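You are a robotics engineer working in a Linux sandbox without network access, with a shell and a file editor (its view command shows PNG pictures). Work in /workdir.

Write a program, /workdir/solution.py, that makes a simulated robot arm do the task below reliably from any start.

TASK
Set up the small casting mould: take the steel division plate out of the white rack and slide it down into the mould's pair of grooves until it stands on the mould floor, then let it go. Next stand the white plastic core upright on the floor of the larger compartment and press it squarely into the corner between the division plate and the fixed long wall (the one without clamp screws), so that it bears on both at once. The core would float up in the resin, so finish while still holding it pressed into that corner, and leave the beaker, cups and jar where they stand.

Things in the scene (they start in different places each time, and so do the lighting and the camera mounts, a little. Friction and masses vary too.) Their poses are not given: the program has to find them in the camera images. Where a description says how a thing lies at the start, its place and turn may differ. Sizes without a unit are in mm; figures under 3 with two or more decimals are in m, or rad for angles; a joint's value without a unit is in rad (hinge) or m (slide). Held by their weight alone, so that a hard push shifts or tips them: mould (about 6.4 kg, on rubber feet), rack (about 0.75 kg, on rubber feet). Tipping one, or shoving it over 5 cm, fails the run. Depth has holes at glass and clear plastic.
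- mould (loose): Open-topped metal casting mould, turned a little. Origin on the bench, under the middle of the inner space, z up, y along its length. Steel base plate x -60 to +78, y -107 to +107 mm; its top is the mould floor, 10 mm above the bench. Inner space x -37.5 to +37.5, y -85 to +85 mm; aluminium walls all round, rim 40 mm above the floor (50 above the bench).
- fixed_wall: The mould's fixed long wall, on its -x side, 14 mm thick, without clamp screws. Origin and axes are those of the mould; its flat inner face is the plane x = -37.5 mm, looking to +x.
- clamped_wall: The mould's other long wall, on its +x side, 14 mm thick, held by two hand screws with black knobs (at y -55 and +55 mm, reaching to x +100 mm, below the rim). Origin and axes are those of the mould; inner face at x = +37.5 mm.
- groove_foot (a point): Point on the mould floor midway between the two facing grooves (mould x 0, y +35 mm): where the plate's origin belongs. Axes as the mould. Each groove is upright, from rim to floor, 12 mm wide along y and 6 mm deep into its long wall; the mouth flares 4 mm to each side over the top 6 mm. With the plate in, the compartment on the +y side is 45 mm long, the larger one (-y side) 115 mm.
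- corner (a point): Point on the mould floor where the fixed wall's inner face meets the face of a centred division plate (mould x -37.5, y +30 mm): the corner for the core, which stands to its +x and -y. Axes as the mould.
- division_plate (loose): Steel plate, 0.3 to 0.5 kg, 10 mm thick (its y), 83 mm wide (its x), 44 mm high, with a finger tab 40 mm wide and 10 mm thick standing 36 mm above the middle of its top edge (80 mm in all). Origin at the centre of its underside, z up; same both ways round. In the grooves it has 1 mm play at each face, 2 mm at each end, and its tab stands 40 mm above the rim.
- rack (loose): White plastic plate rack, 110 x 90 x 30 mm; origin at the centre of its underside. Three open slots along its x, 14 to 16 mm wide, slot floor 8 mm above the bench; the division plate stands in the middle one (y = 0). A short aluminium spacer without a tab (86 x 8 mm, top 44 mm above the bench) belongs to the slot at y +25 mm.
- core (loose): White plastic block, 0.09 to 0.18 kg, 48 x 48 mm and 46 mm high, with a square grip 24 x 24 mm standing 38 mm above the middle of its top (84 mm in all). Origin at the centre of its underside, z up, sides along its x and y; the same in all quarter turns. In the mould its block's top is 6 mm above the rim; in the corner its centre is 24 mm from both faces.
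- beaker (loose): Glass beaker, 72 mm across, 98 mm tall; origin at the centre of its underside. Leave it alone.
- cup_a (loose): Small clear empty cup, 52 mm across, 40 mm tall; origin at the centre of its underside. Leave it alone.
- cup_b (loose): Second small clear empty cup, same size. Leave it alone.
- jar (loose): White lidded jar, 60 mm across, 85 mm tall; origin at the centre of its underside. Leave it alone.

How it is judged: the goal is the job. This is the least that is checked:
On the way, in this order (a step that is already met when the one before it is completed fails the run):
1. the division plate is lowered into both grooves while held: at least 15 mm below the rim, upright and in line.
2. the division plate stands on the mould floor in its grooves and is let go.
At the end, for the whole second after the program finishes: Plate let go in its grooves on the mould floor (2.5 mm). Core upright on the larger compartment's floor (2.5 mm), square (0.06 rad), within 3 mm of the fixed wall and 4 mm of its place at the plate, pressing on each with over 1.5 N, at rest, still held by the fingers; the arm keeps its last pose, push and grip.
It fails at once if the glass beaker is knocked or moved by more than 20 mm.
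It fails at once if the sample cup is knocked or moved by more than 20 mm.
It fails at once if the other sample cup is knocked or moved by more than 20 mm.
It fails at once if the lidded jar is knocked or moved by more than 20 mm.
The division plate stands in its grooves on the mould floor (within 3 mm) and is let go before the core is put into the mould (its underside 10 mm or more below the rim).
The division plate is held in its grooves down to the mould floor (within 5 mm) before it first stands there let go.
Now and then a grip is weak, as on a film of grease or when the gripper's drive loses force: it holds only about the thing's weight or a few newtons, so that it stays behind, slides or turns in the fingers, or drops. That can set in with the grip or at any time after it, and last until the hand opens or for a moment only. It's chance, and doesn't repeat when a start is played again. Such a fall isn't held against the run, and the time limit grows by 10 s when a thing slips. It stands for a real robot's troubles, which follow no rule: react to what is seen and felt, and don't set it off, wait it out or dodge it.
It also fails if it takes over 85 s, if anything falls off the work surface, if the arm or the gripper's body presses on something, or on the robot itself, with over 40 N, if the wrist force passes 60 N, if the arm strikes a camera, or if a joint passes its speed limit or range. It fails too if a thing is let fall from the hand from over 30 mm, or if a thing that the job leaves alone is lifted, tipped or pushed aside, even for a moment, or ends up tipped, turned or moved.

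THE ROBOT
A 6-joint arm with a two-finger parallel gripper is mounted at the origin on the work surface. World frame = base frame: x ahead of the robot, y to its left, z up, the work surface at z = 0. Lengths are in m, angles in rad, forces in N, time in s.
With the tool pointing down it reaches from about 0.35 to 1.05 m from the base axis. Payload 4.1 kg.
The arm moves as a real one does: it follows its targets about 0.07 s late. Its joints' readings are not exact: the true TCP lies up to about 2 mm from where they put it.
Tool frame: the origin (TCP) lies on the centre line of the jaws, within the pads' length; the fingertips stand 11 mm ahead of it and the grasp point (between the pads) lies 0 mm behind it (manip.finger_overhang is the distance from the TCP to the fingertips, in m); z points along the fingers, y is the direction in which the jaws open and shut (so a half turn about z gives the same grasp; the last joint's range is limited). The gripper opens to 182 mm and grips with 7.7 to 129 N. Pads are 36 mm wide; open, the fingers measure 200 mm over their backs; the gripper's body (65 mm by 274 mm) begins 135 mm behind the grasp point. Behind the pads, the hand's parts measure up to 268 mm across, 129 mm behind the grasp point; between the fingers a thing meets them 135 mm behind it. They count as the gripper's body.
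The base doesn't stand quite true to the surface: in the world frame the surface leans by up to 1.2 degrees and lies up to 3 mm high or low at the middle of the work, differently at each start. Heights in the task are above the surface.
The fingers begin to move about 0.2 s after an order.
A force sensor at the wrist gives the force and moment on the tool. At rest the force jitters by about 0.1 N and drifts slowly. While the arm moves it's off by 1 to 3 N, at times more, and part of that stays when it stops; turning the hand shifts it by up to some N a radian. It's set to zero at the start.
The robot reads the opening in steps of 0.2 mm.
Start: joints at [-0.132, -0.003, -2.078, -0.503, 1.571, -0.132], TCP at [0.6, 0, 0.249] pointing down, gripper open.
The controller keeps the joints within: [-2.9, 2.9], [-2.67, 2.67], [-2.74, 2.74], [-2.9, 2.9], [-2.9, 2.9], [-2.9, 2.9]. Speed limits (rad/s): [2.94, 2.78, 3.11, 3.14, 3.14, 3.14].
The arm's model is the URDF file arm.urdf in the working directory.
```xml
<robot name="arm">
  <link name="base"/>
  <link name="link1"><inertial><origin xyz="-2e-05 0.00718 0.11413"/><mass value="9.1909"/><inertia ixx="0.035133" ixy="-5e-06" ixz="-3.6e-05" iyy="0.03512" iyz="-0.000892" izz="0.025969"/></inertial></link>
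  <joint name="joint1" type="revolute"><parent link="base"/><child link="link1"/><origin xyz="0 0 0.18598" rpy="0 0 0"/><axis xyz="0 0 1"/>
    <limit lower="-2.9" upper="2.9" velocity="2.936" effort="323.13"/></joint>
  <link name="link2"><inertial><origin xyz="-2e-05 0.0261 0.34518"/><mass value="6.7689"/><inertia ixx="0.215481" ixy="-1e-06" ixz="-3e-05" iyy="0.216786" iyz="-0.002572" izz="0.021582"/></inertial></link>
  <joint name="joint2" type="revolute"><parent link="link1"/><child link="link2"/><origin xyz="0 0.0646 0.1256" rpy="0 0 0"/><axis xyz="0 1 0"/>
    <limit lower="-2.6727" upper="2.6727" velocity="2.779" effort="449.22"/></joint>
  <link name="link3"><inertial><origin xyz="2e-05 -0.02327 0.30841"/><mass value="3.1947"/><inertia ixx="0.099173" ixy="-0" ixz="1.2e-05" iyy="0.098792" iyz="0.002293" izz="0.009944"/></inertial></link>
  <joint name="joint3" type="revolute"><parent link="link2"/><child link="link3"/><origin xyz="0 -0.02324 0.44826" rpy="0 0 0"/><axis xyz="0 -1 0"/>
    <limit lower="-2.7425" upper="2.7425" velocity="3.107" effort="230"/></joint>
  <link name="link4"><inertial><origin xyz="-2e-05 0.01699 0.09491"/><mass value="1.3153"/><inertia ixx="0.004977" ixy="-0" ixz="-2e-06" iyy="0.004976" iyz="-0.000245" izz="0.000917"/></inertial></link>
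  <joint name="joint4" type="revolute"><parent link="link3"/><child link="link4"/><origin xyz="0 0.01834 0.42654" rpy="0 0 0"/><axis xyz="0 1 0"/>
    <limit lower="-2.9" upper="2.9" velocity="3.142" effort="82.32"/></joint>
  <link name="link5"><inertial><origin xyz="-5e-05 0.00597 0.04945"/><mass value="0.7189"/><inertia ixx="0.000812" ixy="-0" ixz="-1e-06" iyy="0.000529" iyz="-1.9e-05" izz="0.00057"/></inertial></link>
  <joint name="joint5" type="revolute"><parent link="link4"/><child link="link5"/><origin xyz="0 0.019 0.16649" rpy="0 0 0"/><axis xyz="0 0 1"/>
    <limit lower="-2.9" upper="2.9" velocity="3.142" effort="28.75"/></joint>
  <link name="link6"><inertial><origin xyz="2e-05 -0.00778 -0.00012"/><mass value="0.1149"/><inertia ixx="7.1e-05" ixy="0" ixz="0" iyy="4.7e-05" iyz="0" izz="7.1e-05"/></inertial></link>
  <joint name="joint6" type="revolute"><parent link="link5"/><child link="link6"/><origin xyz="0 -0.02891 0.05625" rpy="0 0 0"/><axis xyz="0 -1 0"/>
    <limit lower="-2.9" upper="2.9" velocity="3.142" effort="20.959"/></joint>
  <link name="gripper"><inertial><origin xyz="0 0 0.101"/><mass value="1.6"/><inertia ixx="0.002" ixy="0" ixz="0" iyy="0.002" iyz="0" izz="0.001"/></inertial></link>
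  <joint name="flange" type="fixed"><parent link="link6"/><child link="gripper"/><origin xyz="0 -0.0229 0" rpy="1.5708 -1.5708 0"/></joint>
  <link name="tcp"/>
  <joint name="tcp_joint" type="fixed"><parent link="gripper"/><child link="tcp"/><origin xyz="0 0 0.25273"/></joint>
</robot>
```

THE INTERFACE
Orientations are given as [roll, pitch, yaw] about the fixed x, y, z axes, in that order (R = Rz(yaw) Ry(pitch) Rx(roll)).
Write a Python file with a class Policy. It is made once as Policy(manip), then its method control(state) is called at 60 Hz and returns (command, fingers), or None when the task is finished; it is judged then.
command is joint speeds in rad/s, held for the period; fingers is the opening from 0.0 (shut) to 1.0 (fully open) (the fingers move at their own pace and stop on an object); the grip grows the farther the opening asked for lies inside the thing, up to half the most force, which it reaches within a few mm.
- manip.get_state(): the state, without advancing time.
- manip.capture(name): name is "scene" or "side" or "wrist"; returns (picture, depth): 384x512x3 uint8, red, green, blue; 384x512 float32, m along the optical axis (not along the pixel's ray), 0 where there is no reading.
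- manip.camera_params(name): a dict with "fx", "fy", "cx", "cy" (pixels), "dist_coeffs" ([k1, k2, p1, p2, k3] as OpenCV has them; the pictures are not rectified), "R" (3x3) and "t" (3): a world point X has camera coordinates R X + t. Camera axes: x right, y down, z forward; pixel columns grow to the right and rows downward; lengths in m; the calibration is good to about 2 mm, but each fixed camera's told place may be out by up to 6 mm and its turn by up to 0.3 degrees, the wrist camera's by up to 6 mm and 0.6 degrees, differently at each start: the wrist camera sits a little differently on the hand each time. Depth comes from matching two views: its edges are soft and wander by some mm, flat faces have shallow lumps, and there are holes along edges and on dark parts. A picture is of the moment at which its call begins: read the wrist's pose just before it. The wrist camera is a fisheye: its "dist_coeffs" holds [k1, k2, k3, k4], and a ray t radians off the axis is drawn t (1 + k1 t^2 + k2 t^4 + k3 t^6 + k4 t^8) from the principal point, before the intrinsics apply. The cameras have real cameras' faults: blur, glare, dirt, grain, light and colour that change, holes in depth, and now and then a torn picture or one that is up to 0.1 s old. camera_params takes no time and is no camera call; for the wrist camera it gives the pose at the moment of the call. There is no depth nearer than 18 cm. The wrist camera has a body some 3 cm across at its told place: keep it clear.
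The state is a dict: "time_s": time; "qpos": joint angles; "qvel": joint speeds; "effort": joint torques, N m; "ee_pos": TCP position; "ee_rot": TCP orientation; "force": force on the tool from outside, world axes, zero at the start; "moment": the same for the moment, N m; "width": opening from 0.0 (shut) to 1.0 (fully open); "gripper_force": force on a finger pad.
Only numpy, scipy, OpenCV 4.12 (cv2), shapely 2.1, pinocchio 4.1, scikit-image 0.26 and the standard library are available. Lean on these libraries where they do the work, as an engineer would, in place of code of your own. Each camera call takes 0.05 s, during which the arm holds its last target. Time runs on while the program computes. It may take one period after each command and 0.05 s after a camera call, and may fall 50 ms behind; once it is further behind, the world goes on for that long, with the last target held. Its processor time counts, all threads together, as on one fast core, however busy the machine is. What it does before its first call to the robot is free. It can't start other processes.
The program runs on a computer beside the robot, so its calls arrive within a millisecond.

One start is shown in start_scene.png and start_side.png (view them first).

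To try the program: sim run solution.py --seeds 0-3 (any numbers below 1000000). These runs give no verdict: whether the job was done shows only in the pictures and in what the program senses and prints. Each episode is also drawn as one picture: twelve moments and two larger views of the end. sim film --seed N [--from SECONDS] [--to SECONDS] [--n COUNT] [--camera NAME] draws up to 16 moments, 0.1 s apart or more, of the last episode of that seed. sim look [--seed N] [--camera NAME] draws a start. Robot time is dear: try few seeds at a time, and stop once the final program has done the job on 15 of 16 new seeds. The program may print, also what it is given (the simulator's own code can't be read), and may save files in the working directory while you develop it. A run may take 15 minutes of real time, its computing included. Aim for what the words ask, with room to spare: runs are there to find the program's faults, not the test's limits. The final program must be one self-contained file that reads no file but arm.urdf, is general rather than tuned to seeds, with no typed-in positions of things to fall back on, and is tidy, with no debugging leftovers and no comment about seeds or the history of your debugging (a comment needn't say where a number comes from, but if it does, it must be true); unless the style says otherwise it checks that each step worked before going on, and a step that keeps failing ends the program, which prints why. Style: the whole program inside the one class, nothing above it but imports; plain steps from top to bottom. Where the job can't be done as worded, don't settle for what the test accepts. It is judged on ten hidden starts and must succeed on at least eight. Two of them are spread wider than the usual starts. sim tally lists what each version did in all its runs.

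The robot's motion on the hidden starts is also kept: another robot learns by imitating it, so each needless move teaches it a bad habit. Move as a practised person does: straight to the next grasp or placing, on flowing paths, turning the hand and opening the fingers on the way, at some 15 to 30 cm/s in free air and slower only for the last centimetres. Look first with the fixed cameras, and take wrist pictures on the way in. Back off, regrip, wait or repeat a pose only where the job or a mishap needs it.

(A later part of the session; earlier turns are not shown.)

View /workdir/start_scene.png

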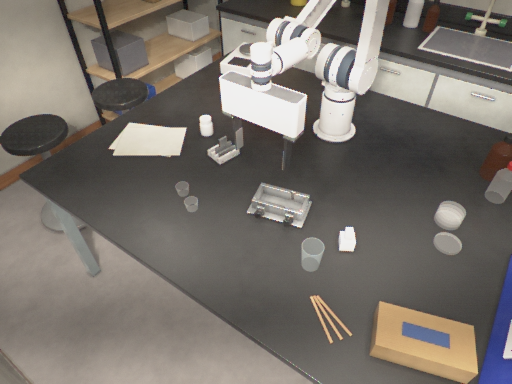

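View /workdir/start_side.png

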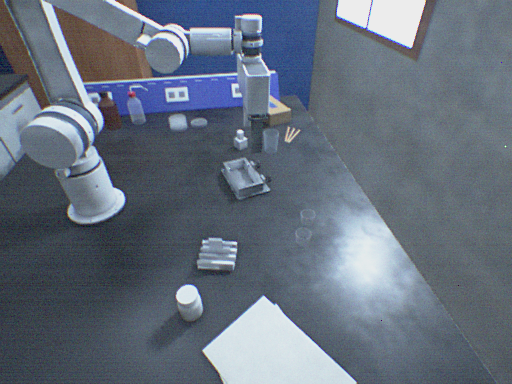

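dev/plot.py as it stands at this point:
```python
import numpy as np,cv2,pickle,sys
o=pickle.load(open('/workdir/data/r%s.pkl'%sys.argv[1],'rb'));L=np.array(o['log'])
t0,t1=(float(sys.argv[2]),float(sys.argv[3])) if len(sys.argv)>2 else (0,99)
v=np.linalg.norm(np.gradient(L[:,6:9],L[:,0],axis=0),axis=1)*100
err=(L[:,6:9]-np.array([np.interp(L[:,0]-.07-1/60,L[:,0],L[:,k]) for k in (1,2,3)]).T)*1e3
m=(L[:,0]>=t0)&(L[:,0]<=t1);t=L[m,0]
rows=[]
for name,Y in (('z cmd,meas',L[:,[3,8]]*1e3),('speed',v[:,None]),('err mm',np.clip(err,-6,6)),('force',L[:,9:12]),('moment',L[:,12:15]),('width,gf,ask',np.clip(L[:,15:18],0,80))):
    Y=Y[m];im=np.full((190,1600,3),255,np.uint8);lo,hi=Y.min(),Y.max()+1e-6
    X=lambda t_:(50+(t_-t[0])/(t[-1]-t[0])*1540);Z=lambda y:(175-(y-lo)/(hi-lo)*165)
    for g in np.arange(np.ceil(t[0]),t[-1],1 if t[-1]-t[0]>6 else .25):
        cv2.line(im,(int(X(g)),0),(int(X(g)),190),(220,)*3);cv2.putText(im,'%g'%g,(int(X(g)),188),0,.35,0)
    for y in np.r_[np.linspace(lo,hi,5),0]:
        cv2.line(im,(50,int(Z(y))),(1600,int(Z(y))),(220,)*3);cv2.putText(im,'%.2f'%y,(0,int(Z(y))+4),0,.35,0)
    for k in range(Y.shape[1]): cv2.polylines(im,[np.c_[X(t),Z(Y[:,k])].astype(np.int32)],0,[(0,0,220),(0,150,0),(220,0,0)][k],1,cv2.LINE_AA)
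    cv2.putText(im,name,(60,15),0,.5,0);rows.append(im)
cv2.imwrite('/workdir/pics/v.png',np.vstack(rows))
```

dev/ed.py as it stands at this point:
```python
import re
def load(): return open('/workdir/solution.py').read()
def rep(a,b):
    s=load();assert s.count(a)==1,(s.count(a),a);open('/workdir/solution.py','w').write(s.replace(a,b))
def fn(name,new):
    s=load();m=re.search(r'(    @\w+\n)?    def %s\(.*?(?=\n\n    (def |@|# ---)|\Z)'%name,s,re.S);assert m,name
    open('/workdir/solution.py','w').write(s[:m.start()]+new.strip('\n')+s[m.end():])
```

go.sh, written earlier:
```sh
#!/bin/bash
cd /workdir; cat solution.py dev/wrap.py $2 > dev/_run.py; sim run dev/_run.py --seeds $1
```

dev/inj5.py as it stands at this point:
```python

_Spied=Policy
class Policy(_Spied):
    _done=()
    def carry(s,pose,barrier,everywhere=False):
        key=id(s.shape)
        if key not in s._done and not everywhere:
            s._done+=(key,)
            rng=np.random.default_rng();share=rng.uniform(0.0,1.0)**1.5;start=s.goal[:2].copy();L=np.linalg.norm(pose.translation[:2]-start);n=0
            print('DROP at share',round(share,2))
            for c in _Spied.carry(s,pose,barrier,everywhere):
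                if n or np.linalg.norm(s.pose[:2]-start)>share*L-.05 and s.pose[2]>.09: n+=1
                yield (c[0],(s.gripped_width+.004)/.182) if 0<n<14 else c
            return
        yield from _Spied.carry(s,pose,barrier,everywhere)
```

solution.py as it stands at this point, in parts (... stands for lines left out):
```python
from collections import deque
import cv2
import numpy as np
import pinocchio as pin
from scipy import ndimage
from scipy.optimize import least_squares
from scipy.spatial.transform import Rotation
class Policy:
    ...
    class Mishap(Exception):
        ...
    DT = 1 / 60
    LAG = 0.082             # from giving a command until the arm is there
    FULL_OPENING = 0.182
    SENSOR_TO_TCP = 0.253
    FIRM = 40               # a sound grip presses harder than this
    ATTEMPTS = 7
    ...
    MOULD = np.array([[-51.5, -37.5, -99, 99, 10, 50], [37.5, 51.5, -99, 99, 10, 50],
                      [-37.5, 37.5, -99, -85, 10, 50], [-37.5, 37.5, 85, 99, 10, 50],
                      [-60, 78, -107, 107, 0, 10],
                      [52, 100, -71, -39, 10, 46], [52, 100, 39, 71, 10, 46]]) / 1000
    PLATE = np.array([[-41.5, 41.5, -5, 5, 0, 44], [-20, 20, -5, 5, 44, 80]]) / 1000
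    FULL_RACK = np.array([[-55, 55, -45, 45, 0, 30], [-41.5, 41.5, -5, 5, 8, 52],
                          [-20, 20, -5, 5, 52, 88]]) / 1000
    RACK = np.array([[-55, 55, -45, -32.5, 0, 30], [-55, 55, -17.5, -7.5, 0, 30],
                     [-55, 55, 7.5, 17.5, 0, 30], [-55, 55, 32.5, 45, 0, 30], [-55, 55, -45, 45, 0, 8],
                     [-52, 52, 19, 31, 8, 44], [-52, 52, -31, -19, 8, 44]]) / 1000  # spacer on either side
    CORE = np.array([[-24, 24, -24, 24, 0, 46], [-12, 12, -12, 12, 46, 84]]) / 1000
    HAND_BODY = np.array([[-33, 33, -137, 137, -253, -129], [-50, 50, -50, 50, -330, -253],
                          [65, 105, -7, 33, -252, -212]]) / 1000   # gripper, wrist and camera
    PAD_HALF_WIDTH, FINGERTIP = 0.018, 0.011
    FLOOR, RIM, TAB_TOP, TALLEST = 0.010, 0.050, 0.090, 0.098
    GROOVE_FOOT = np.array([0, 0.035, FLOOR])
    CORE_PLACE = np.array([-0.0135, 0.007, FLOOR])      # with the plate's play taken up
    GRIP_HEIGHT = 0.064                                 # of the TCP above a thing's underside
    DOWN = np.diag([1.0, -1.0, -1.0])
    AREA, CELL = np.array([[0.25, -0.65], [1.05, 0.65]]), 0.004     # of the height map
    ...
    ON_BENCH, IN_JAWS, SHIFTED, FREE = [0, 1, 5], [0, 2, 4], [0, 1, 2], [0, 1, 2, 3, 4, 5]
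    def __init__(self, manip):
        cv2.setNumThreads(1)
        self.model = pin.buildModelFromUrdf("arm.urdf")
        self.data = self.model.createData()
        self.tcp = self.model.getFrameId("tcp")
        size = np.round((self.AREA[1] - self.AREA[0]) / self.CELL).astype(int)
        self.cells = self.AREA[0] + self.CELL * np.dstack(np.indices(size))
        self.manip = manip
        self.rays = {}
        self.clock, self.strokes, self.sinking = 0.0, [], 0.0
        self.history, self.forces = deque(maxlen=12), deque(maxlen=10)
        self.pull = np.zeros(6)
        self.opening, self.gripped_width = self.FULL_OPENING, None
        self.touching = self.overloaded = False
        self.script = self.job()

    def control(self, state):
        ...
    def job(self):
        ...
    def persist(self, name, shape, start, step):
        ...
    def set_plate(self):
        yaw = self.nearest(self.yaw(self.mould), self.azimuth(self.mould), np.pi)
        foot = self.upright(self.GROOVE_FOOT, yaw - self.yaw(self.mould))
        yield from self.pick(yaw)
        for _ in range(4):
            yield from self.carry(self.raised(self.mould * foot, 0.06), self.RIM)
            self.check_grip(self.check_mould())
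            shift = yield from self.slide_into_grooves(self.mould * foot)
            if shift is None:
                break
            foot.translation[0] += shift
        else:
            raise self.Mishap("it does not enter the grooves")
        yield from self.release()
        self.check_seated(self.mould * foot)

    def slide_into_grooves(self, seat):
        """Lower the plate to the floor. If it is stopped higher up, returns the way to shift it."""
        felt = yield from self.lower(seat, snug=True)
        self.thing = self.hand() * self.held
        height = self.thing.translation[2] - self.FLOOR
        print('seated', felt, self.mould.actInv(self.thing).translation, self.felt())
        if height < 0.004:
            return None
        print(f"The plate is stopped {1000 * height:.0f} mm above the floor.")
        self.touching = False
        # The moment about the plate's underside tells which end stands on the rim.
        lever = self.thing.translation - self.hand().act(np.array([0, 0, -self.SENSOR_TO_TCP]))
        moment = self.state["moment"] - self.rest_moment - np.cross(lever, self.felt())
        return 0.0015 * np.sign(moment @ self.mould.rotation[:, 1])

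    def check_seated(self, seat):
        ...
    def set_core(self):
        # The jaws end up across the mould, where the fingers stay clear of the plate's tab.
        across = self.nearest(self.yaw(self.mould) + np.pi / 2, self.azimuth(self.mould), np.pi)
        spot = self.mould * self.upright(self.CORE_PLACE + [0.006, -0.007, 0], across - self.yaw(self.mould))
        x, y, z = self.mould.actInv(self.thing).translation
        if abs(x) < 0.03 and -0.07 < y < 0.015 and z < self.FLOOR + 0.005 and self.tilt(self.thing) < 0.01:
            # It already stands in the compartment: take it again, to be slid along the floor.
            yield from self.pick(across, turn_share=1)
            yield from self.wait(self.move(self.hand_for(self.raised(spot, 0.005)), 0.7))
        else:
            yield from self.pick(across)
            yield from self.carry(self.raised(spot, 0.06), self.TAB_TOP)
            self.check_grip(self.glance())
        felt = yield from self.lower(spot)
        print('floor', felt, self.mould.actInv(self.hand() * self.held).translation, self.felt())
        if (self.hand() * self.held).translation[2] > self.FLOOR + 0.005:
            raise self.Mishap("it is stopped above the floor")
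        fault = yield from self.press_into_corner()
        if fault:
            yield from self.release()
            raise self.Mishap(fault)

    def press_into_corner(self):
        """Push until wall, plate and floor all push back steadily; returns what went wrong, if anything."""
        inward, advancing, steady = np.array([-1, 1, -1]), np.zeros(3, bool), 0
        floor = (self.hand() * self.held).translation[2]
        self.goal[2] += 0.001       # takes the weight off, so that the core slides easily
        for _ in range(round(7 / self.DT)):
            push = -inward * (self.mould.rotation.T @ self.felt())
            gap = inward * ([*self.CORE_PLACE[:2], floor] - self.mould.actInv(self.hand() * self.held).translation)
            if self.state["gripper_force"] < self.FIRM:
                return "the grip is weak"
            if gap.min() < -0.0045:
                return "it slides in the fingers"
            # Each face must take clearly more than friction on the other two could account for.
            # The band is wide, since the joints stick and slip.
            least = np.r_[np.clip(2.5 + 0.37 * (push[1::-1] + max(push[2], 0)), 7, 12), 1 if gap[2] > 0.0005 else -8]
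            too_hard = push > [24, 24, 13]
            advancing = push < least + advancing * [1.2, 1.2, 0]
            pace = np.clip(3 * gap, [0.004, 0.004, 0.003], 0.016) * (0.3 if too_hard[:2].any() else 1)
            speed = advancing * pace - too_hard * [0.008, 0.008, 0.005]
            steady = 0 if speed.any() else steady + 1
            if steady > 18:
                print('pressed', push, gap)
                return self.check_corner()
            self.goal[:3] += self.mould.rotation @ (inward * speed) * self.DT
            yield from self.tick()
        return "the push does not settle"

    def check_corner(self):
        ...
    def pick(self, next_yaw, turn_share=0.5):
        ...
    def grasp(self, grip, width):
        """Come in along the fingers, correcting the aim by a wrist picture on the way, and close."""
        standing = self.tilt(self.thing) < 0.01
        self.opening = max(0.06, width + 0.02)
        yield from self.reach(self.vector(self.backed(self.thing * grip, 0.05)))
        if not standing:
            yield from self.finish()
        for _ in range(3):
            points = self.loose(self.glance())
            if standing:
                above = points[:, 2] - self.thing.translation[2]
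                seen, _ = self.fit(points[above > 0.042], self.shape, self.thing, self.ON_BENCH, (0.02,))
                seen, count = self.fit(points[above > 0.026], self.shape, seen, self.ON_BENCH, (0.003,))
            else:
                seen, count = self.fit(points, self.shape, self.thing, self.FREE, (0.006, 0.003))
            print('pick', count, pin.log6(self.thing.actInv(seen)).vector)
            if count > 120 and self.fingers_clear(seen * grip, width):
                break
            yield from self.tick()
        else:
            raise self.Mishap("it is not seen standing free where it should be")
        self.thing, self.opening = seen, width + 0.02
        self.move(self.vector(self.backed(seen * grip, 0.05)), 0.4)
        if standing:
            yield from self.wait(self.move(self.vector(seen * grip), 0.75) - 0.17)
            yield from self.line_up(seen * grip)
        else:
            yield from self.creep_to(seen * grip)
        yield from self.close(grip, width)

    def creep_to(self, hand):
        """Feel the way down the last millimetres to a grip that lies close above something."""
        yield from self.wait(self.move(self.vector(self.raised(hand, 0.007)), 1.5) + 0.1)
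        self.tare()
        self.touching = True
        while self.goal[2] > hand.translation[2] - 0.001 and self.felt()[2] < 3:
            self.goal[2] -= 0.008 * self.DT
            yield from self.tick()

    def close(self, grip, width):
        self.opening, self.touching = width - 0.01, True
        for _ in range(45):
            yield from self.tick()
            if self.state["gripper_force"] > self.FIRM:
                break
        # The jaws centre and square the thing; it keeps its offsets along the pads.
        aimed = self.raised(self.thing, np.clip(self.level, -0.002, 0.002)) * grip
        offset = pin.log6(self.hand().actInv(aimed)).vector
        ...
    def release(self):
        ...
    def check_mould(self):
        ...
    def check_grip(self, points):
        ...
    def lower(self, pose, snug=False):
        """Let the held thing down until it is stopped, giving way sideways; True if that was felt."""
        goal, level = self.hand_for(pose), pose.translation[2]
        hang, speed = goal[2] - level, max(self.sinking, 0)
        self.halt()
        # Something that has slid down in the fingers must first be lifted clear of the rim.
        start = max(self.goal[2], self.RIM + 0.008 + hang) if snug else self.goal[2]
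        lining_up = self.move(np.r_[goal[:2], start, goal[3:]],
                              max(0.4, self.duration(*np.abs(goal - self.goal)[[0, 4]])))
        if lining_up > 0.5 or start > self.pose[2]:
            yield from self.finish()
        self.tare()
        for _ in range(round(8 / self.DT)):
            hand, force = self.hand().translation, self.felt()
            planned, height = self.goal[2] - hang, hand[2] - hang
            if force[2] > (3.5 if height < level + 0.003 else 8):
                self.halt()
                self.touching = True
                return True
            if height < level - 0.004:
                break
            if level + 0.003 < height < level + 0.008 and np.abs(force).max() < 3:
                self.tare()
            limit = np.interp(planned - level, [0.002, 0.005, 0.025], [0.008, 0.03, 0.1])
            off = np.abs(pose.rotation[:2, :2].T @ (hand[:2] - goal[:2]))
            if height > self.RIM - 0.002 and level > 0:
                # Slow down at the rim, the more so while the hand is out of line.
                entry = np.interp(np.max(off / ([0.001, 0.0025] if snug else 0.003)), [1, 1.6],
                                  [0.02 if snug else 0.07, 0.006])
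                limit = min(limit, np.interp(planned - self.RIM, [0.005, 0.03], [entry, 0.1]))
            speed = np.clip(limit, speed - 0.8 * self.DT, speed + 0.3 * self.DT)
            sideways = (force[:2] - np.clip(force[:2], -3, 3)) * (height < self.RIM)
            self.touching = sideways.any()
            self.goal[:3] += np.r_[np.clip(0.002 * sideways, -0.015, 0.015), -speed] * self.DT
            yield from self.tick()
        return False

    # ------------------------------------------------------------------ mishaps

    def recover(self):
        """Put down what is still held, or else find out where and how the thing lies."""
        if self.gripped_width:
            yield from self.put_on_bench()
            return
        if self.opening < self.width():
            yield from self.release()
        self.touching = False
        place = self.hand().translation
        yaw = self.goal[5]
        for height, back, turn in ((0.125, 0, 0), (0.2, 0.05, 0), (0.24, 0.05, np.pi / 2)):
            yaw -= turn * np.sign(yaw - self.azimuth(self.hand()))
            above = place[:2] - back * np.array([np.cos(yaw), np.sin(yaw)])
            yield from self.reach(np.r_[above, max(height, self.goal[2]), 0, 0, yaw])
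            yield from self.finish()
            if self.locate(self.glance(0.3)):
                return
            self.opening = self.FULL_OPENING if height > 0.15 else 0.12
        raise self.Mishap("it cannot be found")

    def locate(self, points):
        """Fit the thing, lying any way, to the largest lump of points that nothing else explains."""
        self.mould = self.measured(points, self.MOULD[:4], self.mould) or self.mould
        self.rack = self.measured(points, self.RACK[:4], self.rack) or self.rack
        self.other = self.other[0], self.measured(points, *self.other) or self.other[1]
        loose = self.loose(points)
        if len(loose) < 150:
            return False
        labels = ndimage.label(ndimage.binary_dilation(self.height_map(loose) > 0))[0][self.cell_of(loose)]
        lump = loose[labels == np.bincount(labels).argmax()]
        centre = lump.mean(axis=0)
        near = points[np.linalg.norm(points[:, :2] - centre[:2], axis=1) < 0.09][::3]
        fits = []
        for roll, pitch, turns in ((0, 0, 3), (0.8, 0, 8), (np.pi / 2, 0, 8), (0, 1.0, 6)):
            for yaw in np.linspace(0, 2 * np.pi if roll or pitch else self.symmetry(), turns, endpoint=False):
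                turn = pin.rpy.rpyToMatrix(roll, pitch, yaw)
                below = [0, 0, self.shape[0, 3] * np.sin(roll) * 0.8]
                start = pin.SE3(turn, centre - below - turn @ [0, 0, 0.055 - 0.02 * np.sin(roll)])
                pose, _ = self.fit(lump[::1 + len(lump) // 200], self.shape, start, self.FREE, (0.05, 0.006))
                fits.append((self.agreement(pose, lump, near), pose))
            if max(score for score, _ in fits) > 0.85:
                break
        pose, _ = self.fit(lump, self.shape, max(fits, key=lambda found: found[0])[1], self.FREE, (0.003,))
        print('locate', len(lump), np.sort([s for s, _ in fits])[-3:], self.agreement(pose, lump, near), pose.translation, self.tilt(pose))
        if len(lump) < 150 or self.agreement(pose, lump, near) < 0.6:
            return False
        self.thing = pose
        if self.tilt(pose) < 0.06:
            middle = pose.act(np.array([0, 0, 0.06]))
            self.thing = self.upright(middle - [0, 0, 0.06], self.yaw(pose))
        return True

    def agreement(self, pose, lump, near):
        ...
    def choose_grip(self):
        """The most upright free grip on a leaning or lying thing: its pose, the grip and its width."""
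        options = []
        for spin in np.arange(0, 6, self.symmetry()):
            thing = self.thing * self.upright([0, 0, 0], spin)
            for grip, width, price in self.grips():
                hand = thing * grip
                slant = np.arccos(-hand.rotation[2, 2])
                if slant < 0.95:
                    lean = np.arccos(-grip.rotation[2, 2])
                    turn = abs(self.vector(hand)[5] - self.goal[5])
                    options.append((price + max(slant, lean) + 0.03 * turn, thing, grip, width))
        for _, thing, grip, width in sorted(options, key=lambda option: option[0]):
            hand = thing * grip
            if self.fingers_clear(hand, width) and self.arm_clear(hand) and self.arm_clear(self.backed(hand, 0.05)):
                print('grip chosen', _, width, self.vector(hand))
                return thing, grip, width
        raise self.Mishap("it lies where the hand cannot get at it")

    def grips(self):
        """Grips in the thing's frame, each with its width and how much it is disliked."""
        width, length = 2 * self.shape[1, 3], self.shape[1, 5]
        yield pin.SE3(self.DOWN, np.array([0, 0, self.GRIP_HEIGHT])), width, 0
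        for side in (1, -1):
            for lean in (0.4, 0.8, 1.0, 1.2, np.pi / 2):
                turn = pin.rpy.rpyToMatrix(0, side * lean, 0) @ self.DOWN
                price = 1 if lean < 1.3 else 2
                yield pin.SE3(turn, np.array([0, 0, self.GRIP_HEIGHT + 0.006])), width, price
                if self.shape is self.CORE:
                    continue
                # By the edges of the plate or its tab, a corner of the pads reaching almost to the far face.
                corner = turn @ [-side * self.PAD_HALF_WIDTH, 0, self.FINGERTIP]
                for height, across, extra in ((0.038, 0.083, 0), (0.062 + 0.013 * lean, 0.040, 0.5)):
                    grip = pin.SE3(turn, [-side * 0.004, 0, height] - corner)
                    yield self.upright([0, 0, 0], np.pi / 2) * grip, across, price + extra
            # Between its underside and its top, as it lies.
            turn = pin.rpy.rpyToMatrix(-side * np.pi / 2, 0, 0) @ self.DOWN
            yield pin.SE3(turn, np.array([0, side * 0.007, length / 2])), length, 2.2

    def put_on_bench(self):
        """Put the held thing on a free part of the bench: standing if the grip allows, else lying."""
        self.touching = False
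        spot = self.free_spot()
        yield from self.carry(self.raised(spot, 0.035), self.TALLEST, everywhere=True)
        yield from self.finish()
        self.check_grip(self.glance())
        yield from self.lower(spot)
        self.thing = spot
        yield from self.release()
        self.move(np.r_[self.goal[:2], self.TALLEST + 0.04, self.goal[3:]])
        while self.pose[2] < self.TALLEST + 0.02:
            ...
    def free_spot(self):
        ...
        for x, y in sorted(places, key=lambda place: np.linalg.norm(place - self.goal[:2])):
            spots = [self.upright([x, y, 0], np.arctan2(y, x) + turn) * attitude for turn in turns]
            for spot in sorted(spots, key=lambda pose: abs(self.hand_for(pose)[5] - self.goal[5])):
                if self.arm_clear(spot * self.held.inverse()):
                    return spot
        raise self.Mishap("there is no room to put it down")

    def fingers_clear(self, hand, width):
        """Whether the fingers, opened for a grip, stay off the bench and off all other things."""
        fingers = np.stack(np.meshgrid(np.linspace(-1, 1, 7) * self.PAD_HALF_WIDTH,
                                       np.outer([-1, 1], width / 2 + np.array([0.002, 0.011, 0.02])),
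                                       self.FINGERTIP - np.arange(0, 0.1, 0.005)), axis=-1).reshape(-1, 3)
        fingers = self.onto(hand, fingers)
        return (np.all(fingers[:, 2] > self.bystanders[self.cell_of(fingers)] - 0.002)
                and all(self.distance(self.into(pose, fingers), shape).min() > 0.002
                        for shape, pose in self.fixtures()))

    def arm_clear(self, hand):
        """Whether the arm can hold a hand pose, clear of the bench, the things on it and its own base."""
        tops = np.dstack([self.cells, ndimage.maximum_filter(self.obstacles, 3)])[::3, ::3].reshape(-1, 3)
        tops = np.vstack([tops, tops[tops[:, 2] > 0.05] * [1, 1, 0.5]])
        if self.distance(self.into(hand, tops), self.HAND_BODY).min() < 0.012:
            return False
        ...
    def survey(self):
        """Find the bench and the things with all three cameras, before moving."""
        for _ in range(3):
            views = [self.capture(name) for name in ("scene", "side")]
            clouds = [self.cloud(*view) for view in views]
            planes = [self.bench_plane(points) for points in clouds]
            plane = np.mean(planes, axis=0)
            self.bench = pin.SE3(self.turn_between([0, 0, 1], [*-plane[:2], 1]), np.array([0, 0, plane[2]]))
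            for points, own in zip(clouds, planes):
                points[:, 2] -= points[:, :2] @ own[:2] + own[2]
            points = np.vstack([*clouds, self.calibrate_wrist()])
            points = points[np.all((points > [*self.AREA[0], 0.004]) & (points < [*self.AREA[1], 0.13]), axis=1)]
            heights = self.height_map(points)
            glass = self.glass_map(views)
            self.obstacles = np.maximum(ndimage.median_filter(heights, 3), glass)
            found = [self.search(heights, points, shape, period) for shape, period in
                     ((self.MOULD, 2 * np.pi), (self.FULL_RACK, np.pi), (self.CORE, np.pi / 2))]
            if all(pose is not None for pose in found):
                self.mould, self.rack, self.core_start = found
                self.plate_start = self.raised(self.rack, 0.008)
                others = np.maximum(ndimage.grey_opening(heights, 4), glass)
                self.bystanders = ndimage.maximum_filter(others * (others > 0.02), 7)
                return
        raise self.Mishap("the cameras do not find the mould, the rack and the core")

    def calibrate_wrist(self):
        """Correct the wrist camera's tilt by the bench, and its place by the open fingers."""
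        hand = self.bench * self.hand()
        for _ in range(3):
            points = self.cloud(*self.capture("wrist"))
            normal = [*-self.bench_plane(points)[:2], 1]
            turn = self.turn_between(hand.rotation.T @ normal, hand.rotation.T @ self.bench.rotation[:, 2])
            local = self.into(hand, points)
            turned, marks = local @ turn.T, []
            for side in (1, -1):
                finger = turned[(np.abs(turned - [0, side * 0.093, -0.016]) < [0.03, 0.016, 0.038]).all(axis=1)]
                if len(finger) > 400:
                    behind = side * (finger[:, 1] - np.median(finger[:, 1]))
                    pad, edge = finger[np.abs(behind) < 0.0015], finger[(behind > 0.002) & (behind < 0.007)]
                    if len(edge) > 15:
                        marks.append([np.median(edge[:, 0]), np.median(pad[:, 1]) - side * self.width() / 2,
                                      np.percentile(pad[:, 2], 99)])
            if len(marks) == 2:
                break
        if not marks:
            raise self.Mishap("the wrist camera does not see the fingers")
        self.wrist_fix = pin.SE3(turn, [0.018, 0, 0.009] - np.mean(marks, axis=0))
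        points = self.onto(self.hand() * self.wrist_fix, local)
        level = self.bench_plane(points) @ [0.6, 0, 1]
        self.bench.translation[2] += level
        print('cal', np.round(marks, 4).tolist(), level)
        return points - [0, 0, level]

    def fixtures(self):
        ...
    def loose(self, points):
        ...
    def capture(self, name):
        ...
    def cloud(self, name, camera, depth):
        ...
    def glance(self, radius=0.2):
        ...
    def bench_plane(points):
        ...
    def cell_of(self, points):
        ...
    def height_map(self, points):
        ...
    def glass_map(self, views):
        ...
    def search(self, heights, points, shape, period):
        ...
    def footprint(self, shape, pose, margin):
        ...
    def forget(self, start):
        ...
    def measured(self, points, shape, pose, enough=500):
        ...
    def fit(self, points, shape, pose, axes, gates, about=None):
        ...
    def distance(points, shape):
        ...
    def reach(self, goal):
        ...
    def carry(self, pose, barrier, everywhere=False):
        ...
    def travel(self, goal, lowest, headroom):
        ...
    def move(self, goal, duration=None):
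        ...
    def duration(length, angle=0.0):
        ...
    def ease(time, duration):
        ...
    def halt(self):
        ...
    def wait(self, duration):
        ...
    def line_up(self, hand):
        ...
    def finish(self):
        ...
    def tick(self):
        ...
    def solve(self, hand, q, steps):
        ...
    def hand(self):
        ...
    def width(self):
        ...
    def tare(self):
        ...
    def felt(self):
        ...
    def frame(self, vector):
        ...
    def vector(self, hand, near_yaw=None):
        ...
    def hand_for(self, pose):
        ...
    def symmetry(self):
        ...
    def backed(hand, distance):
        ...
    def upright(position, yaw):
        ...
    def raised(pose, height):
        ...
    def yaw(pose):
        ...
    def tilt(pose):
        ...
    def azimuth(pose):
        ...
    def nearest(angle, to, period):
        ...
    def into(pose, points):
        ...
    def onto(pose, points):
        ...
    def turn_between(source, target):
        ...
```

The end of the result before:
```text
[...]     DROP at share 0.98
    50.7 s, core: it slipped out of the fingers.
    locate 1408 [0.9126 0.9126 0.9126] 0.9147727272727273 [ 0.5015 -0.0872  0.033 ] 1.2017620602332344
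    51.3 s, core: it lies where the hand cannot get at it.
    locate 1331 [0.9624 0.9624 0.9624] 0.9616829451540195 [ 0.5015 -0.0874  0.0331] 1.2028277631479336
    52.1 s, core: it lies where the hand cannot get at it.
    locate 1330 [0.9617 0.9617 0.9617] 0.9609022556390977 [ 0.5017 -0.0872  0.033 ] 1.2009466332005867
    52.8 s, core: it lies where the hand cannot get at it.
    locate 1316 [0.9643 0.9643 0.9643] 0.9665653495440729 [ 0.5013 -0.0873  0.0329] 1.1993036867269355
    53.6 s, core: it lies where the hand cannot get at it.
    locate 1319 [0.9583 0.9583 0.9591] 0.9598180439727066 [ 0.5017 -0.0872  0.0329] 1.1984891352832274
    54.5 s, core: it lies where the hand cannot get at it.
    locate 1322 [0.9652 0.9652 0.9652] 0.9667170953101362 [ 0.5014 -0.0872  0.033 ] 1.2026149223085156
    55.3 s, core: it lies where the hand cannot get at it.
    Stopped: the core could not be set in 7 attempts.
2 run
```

```bash
cd /workdir; python3 dev/plot.py 15980 12 22
```

View /workdir/pics/v.png

```bash
cd /workdir; ls -t pics | head -4
```

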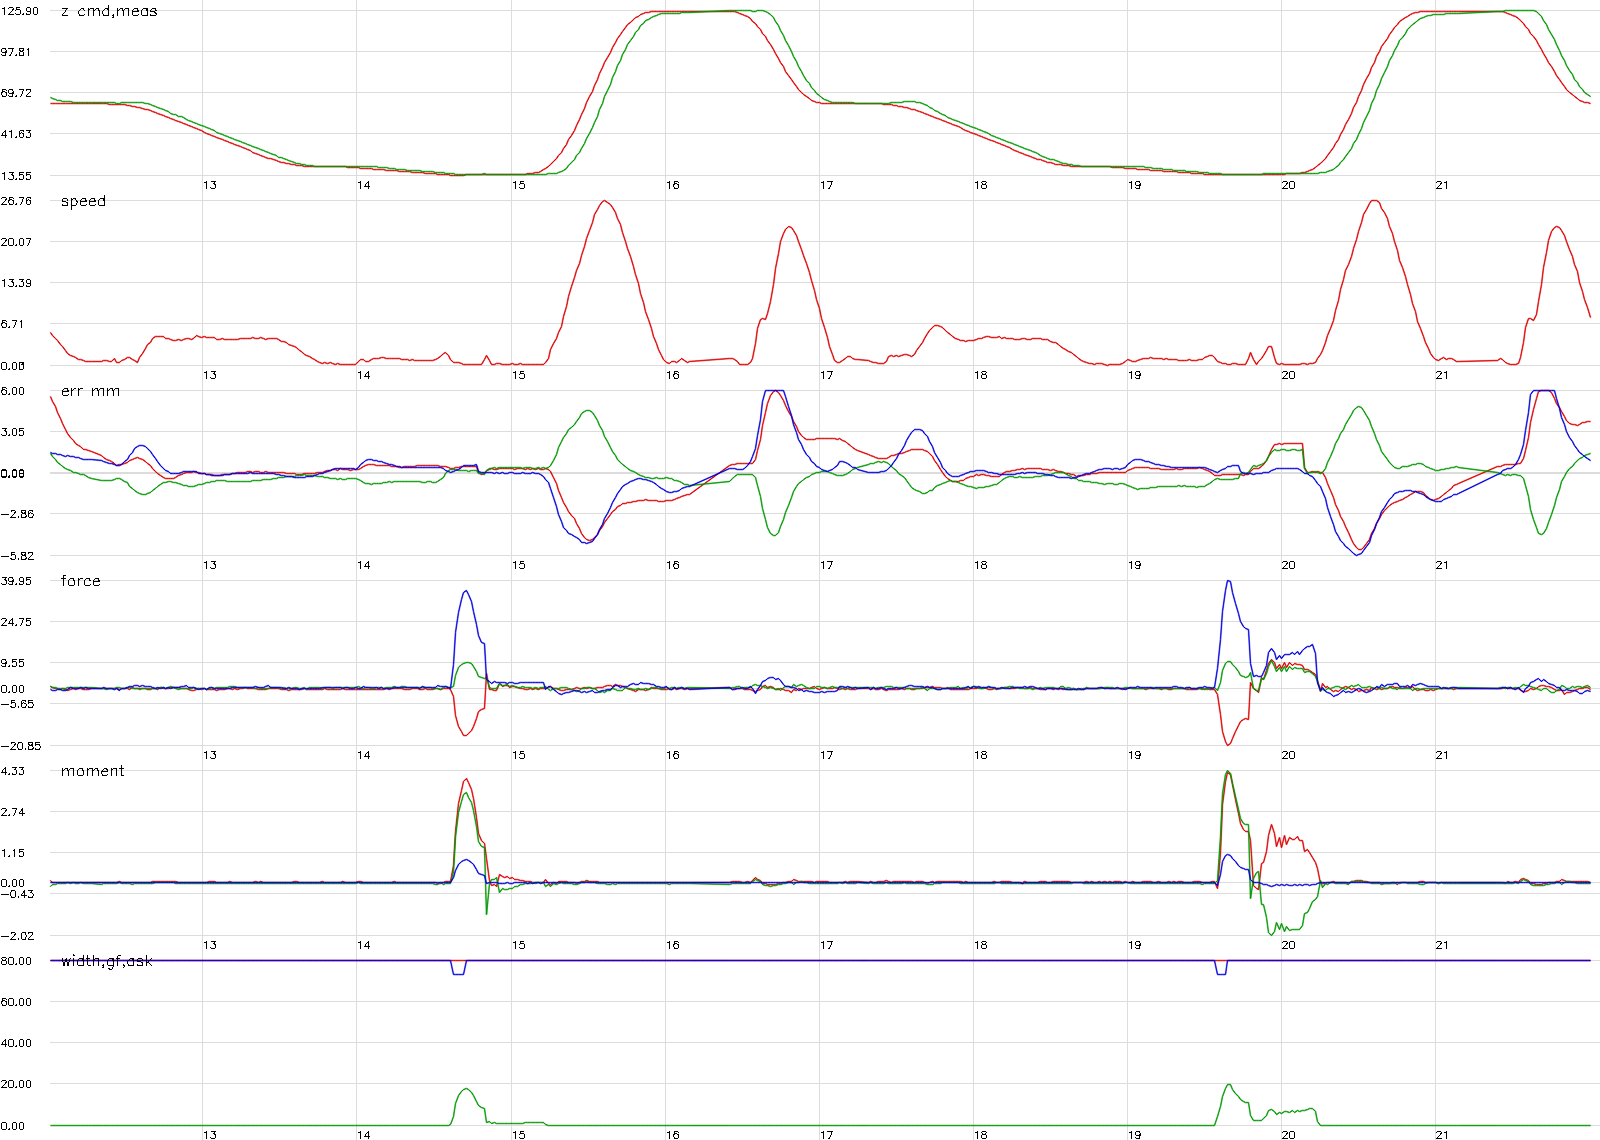

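```text
v.png
film_47_25.png
film_47_24.png
film_45_23.png
```

View /workdir/pics/film_47_25.png

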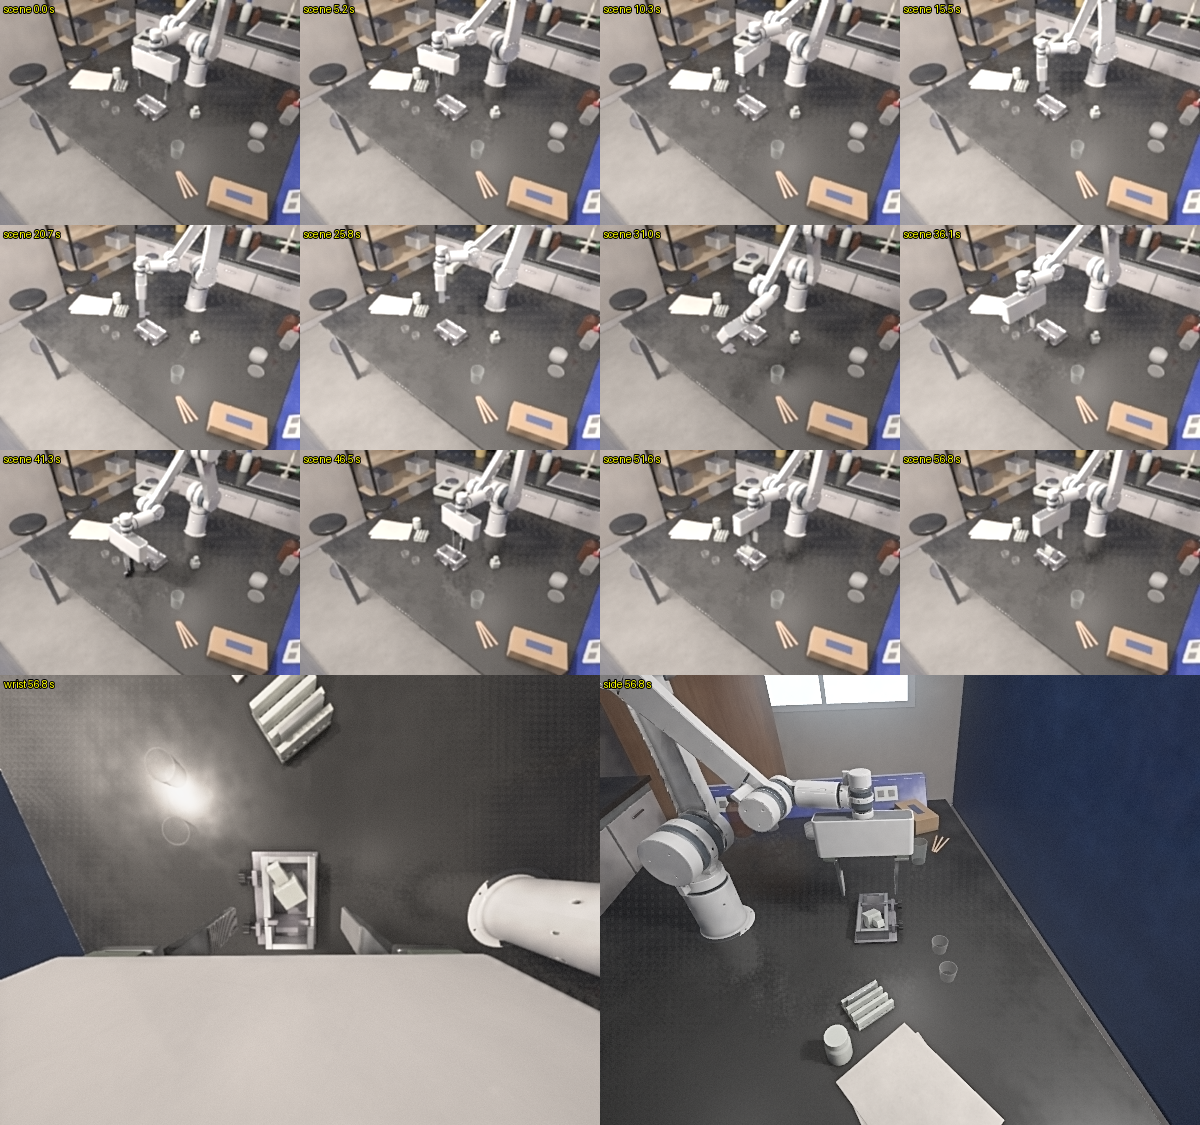

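```bash
cd /workdir/dev; cat > e10.py <<'E'
from ed import *
fn('grips','''
    def grips(self):
        """Grips in the thing's frame, each with its width and how much it is disliked."""
        width, length = 2 * self.shape[1, 3], self.shape[1, 5]
        for shallower in (0, 0.006, 0.012):
            yield self.backed(self.square, shallower), width, 40 * shallower
        for side in (1, -1):
            for lean in (0.4, 0.8, 1.0, 1.2, np.pi / 2):
                turn = pin.rpy.rpyToMatrix(0, side * lean, 0) @ self.DOWN
                price = 1 if lean < 1.3 else 2
                for shallower in (0, 0.006, 0.012):
                    grip = self.backed(pin.SE3(turn, np.array([0, 0, 0.07])), shallower)
                    yield grip, width, price + 40 * shallower
                if self.shape is self.CORE:
                    # By the block.
                    if lean > 1.3:
                        yield pin.SE3(turn, np.array([side * 0.02, 0, 0.026])), 0.048, 2.3
                    continue
                # By the edges of the plate or its tab, a corner of the pads reaching almost to the far face.
                corner = turn @ [-side * self.PAD_HALF_WIDTH, 0, self.FINGERTIP]
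                for height, across, extra in ((0.038, 0.083, 0), (0.062 + 0.013 * lean, 0.040, 0.5)):
                    grip = pin.SE3(turn, [-side * 0.003, 0, height] - corner)
                    yield self.upright([0, 0, 0], np.pi / 2) * grip, across, price + extra
            # Between its underside and its top, as it lies.
            turn = pin.rpy.rpyToMatrix(-side * np.pi / 2, 0, 0) @ self.DOWN
            yield pin.SE3(turn, np.array([0, side * 0.008, length / 2])), length, 2.2
''')
rep('''        self.manip = manip
''','''        self.square = pin.SE3(self.DOWN, np.array([0, 0, self.GRIP_HEIGHT]))    # the working grip
        self.manip = manip
''')
fn('pick','''
    def pick(self, wished_yaw):
        """Take the thing squarely by its tab or grip; one that lies awkwardly is stood up first."""
        width = 2 * self.shape[1, 3]
        for _ in range(4):
            if self.tilt(self.thing) < 0.01:
                yaw = self.nearest(self.yaw(self.thing), wished_yaw, self.symmetry())
                self.thing = self.upright(self.thing.translation, yaw)
                if self.fingers_clear(self.thing * self.square, width):
                    yield from self.grasp(self.square, width)
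                    return
            self.thing, grip, grip_width = self.choose_grip()
            yield from self.grasp(grip, grip_width)
            if grip.isApprox(self.square):
                return
            yield from self.put_on_bench()
        raise self.Mishap("it cannot be stood up")
''')
rep('yield from self.pick(yaw)','yield from self.pick((self.goal[5] + yaw) / 2)')
rep('''        x, y, z = self.mould.actInv(self.thing).translation
        if abs(x) < 0.03 and -0.07 < y < 0.015 and z < self.FLOOR + 0.005 and self.tilt(self.thing) < 0.01:
            # It already stands in the compartment: take it again, to be slid along the floor.
            yield from self.pick(across, turn_share=1)
            yield from self.wait(self.move(self.hand_for(self.raised(spot, 0.005)), 0.7))
        else:
            yield from self.pick(across)
''','''        yield from self.pick(across if self.in_compartment() else (self.goal[5] + across) / 2)
        if self.in_compartment() and abs(self.goal[5] - across) < 0.3:
            # It was only taken again where it stood, so it need not leave the mould.
            yield from self.wait(self.move(self.hand_for(self.raised(spot, 0.005)), 0.7))
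        else:
''')
rep('''    def press_into_corner(self):''','''    def in_compartment(self):
        x, y, z = self.mould.actInv(self.thing).translation
        return abs(x) < 0.03 and -0.07 < y < 0.015 and z < self.FLOOR + 0.005 and self.tilt(self.thing) < 0.01

    def press_into_corner(self):''')
fn('fingers_clear','''
    def fingers_clear(self, hand, width):
        """Whether the fingers, opened for a grip, stay off the bench and off all other things."""
        fingers = np.stack(np.meshgrid(np.linspace(-1, 1, 7) * self.PAD_HALF_WIDTH,
                                       np.outer([-1, 1], width / 2 + np.array([0.002, 0.011, 0.02])),
                                       self.FINGERTIP - np.arange(0, 0.1, 0.005)), axis=-1).reshape(-1, 3)
        fingers = self.onto(hand, fingers)
        return (np.all(fingers[:, 2] > self.bystanders[self.cell_of(fingers)] - 0.002)
                and all(self.distance(self.into(pose, fingers), shape).min() > 0.002
                        for shape, pose in self.fixtures()))
''')
rep('''others * (others > 0.02), 7)
''','''others * (others > 0.02), 7)
                self.bystanders[self.footprint(self.CORE, self.core_start, 0.025)] = 0
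                self.bystanders[self.footprint(self.RACK, self.rack, 0.005)] = 0
''')
fn('creep_to','''
    def creep_to(self, hand):
        """Feel the way down the last millimetres to a grip that lies close above something."""
        hand = self.raised(hand, np.clip(self.level, -0.002, 0.002))
        yield from self.wait(self.move(self.vector(self.raised(hand, 0.004)), 1.4) + 0.1)
        self.tare()
        self.touching = True
        while self.goal[2] > hand.translation[2] and self.felt()[2] < 2.5:
            self.goal[2] -= 0.004 * self.DT
            yield from self.tick()
        if self.felt()[2] >= 2.5:
            self.goal[2] += 0.0015
''')
rep('''        self.mould = self.measured(points, self.MOULD[:4], self.mould) or self.mould
        self.rack = self.measured(points, self.RACK[:4], self.rack) or self.rack
        self.other = self.other[0], self.measured(points, *self.other) or self.other[1]
''','''        self.rack = self.measured(points, self.RACK[:4], self.rack) or self.rack
        if self.shape is self.PLATE:
            self.mould = self.measured(points, self.MOULD[:4], self.mould) or self.mould
            self.other = self.CORE, self.measured(points, *self.other) or self.other[1]
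''')
fn('recover','''
    def recover(self):
        """Put down what is still held, or else find out where and how the thing lies."""
        if self.gripped_width:
            yield from self.put_on_bench()
            return
        if self.opening < self.width():
            yield from self.release()
        self.touching = False
        place, yaw = self.goal[:2], self.goal[5]
        views = [(0.2, 0.07, 0), (0.24, 0.07, np.pi / 2)]       # height, step back and turn of the hand
        if np.linalg.norm(self.thing.act(self.square.translation)[:2] - place) < 0.04:
            views.insert(0, (0.125, 0, 0))
        for height, back, turn in views:
            if back and self.pose[2] > self.TALLEST + 0.015:
                self.opening = self.FULL_OPENING
            yaw -= turn * np.sign(yaw - self.azimuth(self.hand()))
            above = place - back * np.array([np.cos(yaw), np.sin(yaw)])
            above *= max(1, 0.36 / np.linalg.norm(above))
            yield from self.reach(np.r_[above, max(height, self.goal[2]), 0, 0, yaw])
            yield from self.finish()
            if self.locate(self.glance(0.3)):
                return
        raise self.Mishap("it cannot be found")
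''')
rep('''        if fault:
            yield from self.release()
''','''        if fault:
            self.thing = self.hand() * self.held
            yield from self.release()
''')
rep('''        if not marks:
            raise self.Mishap("the wrist camera does not see the fingers")
        self.wrist_fix = pin.SE3(turn, [0.018, 0, 0.009] - np.mean(marks, axis=0))
''','''        # Soft depth edges make the fingers look 2 mm shorter than they are.
        true_mark = np.array([self.PAD_HALF_WIDTH, 0, self.FINGERTIP - 0.002])
        self.wrist_fix = pin.SE3(turn, true_mark - np.mean(marks or [true_mark], axis=0))
''')
rep('''        lining_up = self.move(np.r_[goal[:2], start, goal[3:]],
                              max(0.4, self.duration(*np.abs(goal - self.goal)[[0, 4]])))
        if lining_up > 0.5 or start > self.pose[2]:
''','''        lining_up = self.duration(np.linalg.norm(goal[:2] - self.goal[:2]), np.abs(goal - self.goal)[3:].max())
        self.move(np.r_[goal[:2], start, goal[3:]], max(0.4, lining_up))
        if lining_up > 0.4 or start > self.pose[2]:
''')
E
python3 e10.py; sed -i 's/share=rng.uniform(0.0,1.0)\*\*1.5/share=rng.uniform(0.0,1.25)/; s/>share\*L-.05 and/>min(share*L-.04,L-.012) and/' inj5.py; cat >> wrap.py <<'E'
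    def check_corner(s):
        r=_Base.check_corner(s)
        if r is None:
            s._hold=True
        return r
    def job(s):
        yield from _Base.job(s)
        if getattr(s,'_hold',0):
            F=[]
            for _ in range(70):
                yield np.zeros(6),s.opening/.182
                F.append(s.mould.rotation.T@s.felt())
            print('HOLD',np.min(F,0),np.max(F,0))
E
./go.sh 25-30 dev/inj5.py | grep -v -e level -e lineup -e search -e '  cal' -e drawn -e ' grip [0-9]' -e ' pick ' -e ' mould \[' -e inhand -e ' check'
```

```text
seed 25: ran (19.71 s, 1.66 s of it while the program computed)
  peaks (forces smoothed over 0.04 s; joint_speed as a share of its limit): {'wrist_N': 62.65, 'joint_speed': 0.44}
  printed:
    log 19487
    DROP at share 0.84
    5.8 s, plate: it slipped out of the fingers.
    locate 1088 [0.784  0.9338 0.9347] 0.9356617647058824 [ 0.5276 -0.0681  0.074 ] 2.3333540041837497
    7.6 s, plate: it lies where the hand cannot get at it.
    locate 1244 [0.7709 0.7733 0.9252] 0.9260450160771704 [ 0.5276 -0.0677  0.0744] 2.348705948778009
    9.2 s, plate: it lies where the hand cannot get at it.
    locate 1291 [0.7792 0.9225 0.9225] 0.9217660728117738 [ 0.5274 -0.0678  0.0742] 2.33806134888036
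    10.3 s, plate: it lies where the hand cannot get at it.
    locate 1295 [0.7683 0.9266 0.9266] 0.9258687258687258 [ 0.5273 -0.0677  0.0743] 2.3378276146857035
    10.9 s, plate: it lies where the hand cannot get at it.
    locate 1249 [0.783  0.7902 0.9327] 0.933546837469976 [ 0.5277 -0.0676  0.0743] 2.3398653781344523
    11.4 s, plate: it lies where the hand cannot get at it.
    locate 1253 [0.7406 0.7422 0.7422] 0.7517956903431764 [ 0.5444 -0.0359  0.0376] 1.069300685417891
    grip chosen 2.2433431810928277 0.01 [ 0.4895 -0.0663  0.0757  0.742   0.1005  0.0147]
    19.7 s, plate: the hand ran into something.
    Stopped: the plate could not be set in 7 attempts.
seed 26: ran (15.72 s, 1.02 s of it while the program computed)
  peaks (forces smoothed over 0.04 s; joint_speed as a share of its limit): {'wrist_N': 6.44, 'joint_speed': 0.25}
  printed:
    log 19490
    DROP at share 0.89
    5.9 s, plate: it slipped out of the fingers.
    locate 1256 [0.8113 0.8137 0.9204] 0.9259554140127388 [ 0.5501 -0.0353  0.0444] 1.385810816352397
    7.7 s, plate: it lies where the hand cannot get at it.
    locate 1403 [0.8304 0.8304 0.9216] 0.9308624376336422 [ 0.55   -0.0356  0.0446] 1.3866589815822628
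    9.1 s, plate: it lies where the hand cannot get at it.
    locate 1579 [0.822  0.9189 0.9196] 0.9246358454718177 [ 0.5511 -0.0363  0.0448] 1.3814232173913872
    10.5 s, plate: it lies where the hand cannot get at it.
    locate 1668 [0.7986 0.8957 0.8987] 0.8986810551558753 [ 0.551  -0.0369  0.045 ] 1.3915772912259508
    11.8 s, plate: it lies where the hand cannot get at it.
    locate 1590 [0.8138 0.9082 0.9082] 0.909433962264151 [ 0.5513 -0.037   0.0449] 1.3789566705291818
    13.0 s, plate: it lies where the hand cannot get at it.
    locate 957 [0.8297 0.8297 0.9195] 0.9278996865203761 [ 0.5518 -0.0371  0.0448] 1.3813284241772061
    14.3 s, plate: it lies where the hand cannot get at it.
    Stopped: the plate could not be set in 7 attempts.
seed 27: ran (40.56 s, 0.62 s of it while the program computed)
  peaks (forces smoothed over 0.04 s; joint_speed as a share of its limit): {'wrist_N': 18.71, 'joint_speed': 0.63}
  printed:
    log 19492
    DROP at share 0.28
    4.9 s, plate: it slipped out of the fingers.
    locate 1092 [0.8333 0.8919 0.9222] 0.9304029304029304 [ 0.5153 -0.2404  0.0045] 1.4342736694077531
    grip chosen 1.843159070641281 0.083 [ 0.5185 -0.2105  0.0263  0.004  -0.6343 -1.6801]
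    seated True [0.0011 0.0349 0.0101] [-1.1826 -0.0058  7.5366]
    DROP at share 0.68
    29.0 s, core: it slipped out of the fingers.
    locate 787 [0.9606 0.9632 0.9632] 0.9618805590851334 [0.5246 0.1445 0.0001] 0.010296718866832836
    floor True [-0.0064 -0.0007  0.0104] [-0.0188  0.8154  5.6593]
    pressed [14.7115 11.3072  2.5487] [-0.0006 -0.0014  0.    ]
    corner 332 [-0.0006  0.0012  0.0001] 0.005462004782374741 [-0.0009  0.      0.0632]
    Done: the plate stands in its grooves and the core is held in the corner.
    HOLD [ 14.2824 -11.5567   2.3685] [ 14.7057 -11.1872   2.817 ]
seed 28: ran (17.98 s, 1.27 s of it while the program computed)
  peaks (forces smoothed over 0.04 s; joint_speed as a share of its limit): {'wrist_N': 6.04, 'joint_speed': 0.56}
  printed:
    log 19493
    DROP at share 0.85
    5.2 s, plate: it slipped out of the fingers.
    locate 1196 [0.796  0.9239 0.9239] 0.9255852842809364 [0.6675 0.0438 0.0407] 1.7567145837760383
    6.9 s, plate: it lies where the hand cannot get at it.
    locate 1446 [0.8029 0.9108 0.9108] 0.9128630705394191 [0.6675 0.043  0.041 ] 1.7663827920101698
    8.4 s, plate: it lies where the hand cannot get at it.
    locate 1697 [0.7778 0.7784 0.878 ] 0.8815556865055981 [0.6669 0.0427 0.0407] 1.7590578988957515
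    9.8 s, plate: it lies where the hand cannot get at it.
    locate 1369 [0.8181 0.8598 0.8641] 0.8699780861943024 [0.664  0.0421 0.0392] 1.7393216714311908
    11.2 s, plate: it lies where the hand cannot get at it.
    locate 804 [0.7363 0.7823 0.7886] 0.7910447761194029 [0.6614 0.0427 0.0385] 1.7204556294054514
    14.9 s, plate: it lies where the hand cannot get at it.
    locate 487 [0.7166 0.729  0.729 ] 0.7351129363449692 [0.6565 0.1229 0.0184] 1.3859345781292043
    16.4 s, plate: it lies where the hand cannot get at it.
    Stopped: the plate could not be set in 7 attempts.
seed 29: ran (29.81 s, 0.41 s of it while the program computed)
  peaks (forces smoothed over 0.04 s; joint_speed as a share of its limit): {'wrist_N': 25.57, 'joint_speed': 0.45}
  printed:
    log 21418
    DROP at share 1.07
    7.2 s, plate: it slipped out of the fingers.
    locate 230 [0.9609 0.9609 0.9609] 0.9565217391304348 [0.5995 0.1245 0.0103] 0.03544519910361383
    seated True [0.0008 0.0356 0.0099] [-0.7772 -0.4824  5.584 ]
    DROP at share 1.18
    19.3 s, core: it slipped out of the fingers.
    locate 544 [0.9173 0.921  0.921 ] 0.9136029411764706 [0.5982 0.079  0.0103] 0.006464820445806863
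    floor True [-0.007   0.0004  0.01  ] [-0.6508  0.2428  4.9121]
    pressed [15.6733 12.0624 -2.2442] [-0.0001 -0.0003  0.0005]
    corner 388 [-0.0001  0.0004  0.0008] 0.010395484228437616 [-0.0004 -0.      0.0636]
    Done: the plate stands in its grooves and the core is held in the corner.
    HOLD [ 15.6926 -12.2443  -2.5152] [ 16.0918 -11.831   -2.0499]
seed 30: ran (53.23 s, 0.83 s of it while the program computed)
  peaks (forces smoothed over 0.04 s; joint_speed as a share of its limit): {'wrist_N': 27.2, 'joint_speed': 0.7}
  printed:
    log 21421
    DROP at share 0.69
    5.8 s, plate: it slipped out of the fingers.
    locate 1064 [0.3872 0.3929 0.5141] 0.5112781954887218 [0.5636 0.2593 0.0064] 1.474476401895915
    locate 1038 [0.763  0.7861 0.896 ] 0.8998073217726397 [0.5442 0.2698 0.005 ] 1.4273233064264588
    grip chosen 1.8015550280875146 0.083 [ 0.5471  0.24    0.0269 -0.0018 -0.6273  1.6689]
    seated True [0.001  0.0349 0.0105] [-3.6077 -0.3756  7.8844]
    DROP at share 0.21
    29.9 s, core: it slipped out of the fingers.
    locate 833 [0.2929 0.9076 0.9076] 0.9159663865546218 [ 0.6025 -0.1182  0.0244] 1.5632324094055126
    grip chosen 2.0514567921819413 0.024 [ 0.6699 -0.1371  0.0249 -0.0054  0.5632 -0.2768]
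    floor True [-0.0068  0.0002  0.0107] [-1.0979 -0.0907  4.8528]
    pressed [20.1314 12.2366 -0.0294] [-0.0001 -0.0009  0.0003]
    corner 364 [-0.0001  0.0017  0.0007] 0.006660759626124148 [0.0003 0.     0.0629]
    Done: the plate stands in its grooves and the core is held in the corner.
    HOLD [ 19.8437 -12.4976  -0.4248] [ 20.2894 -12.0662   0.077 ]
6 run
```

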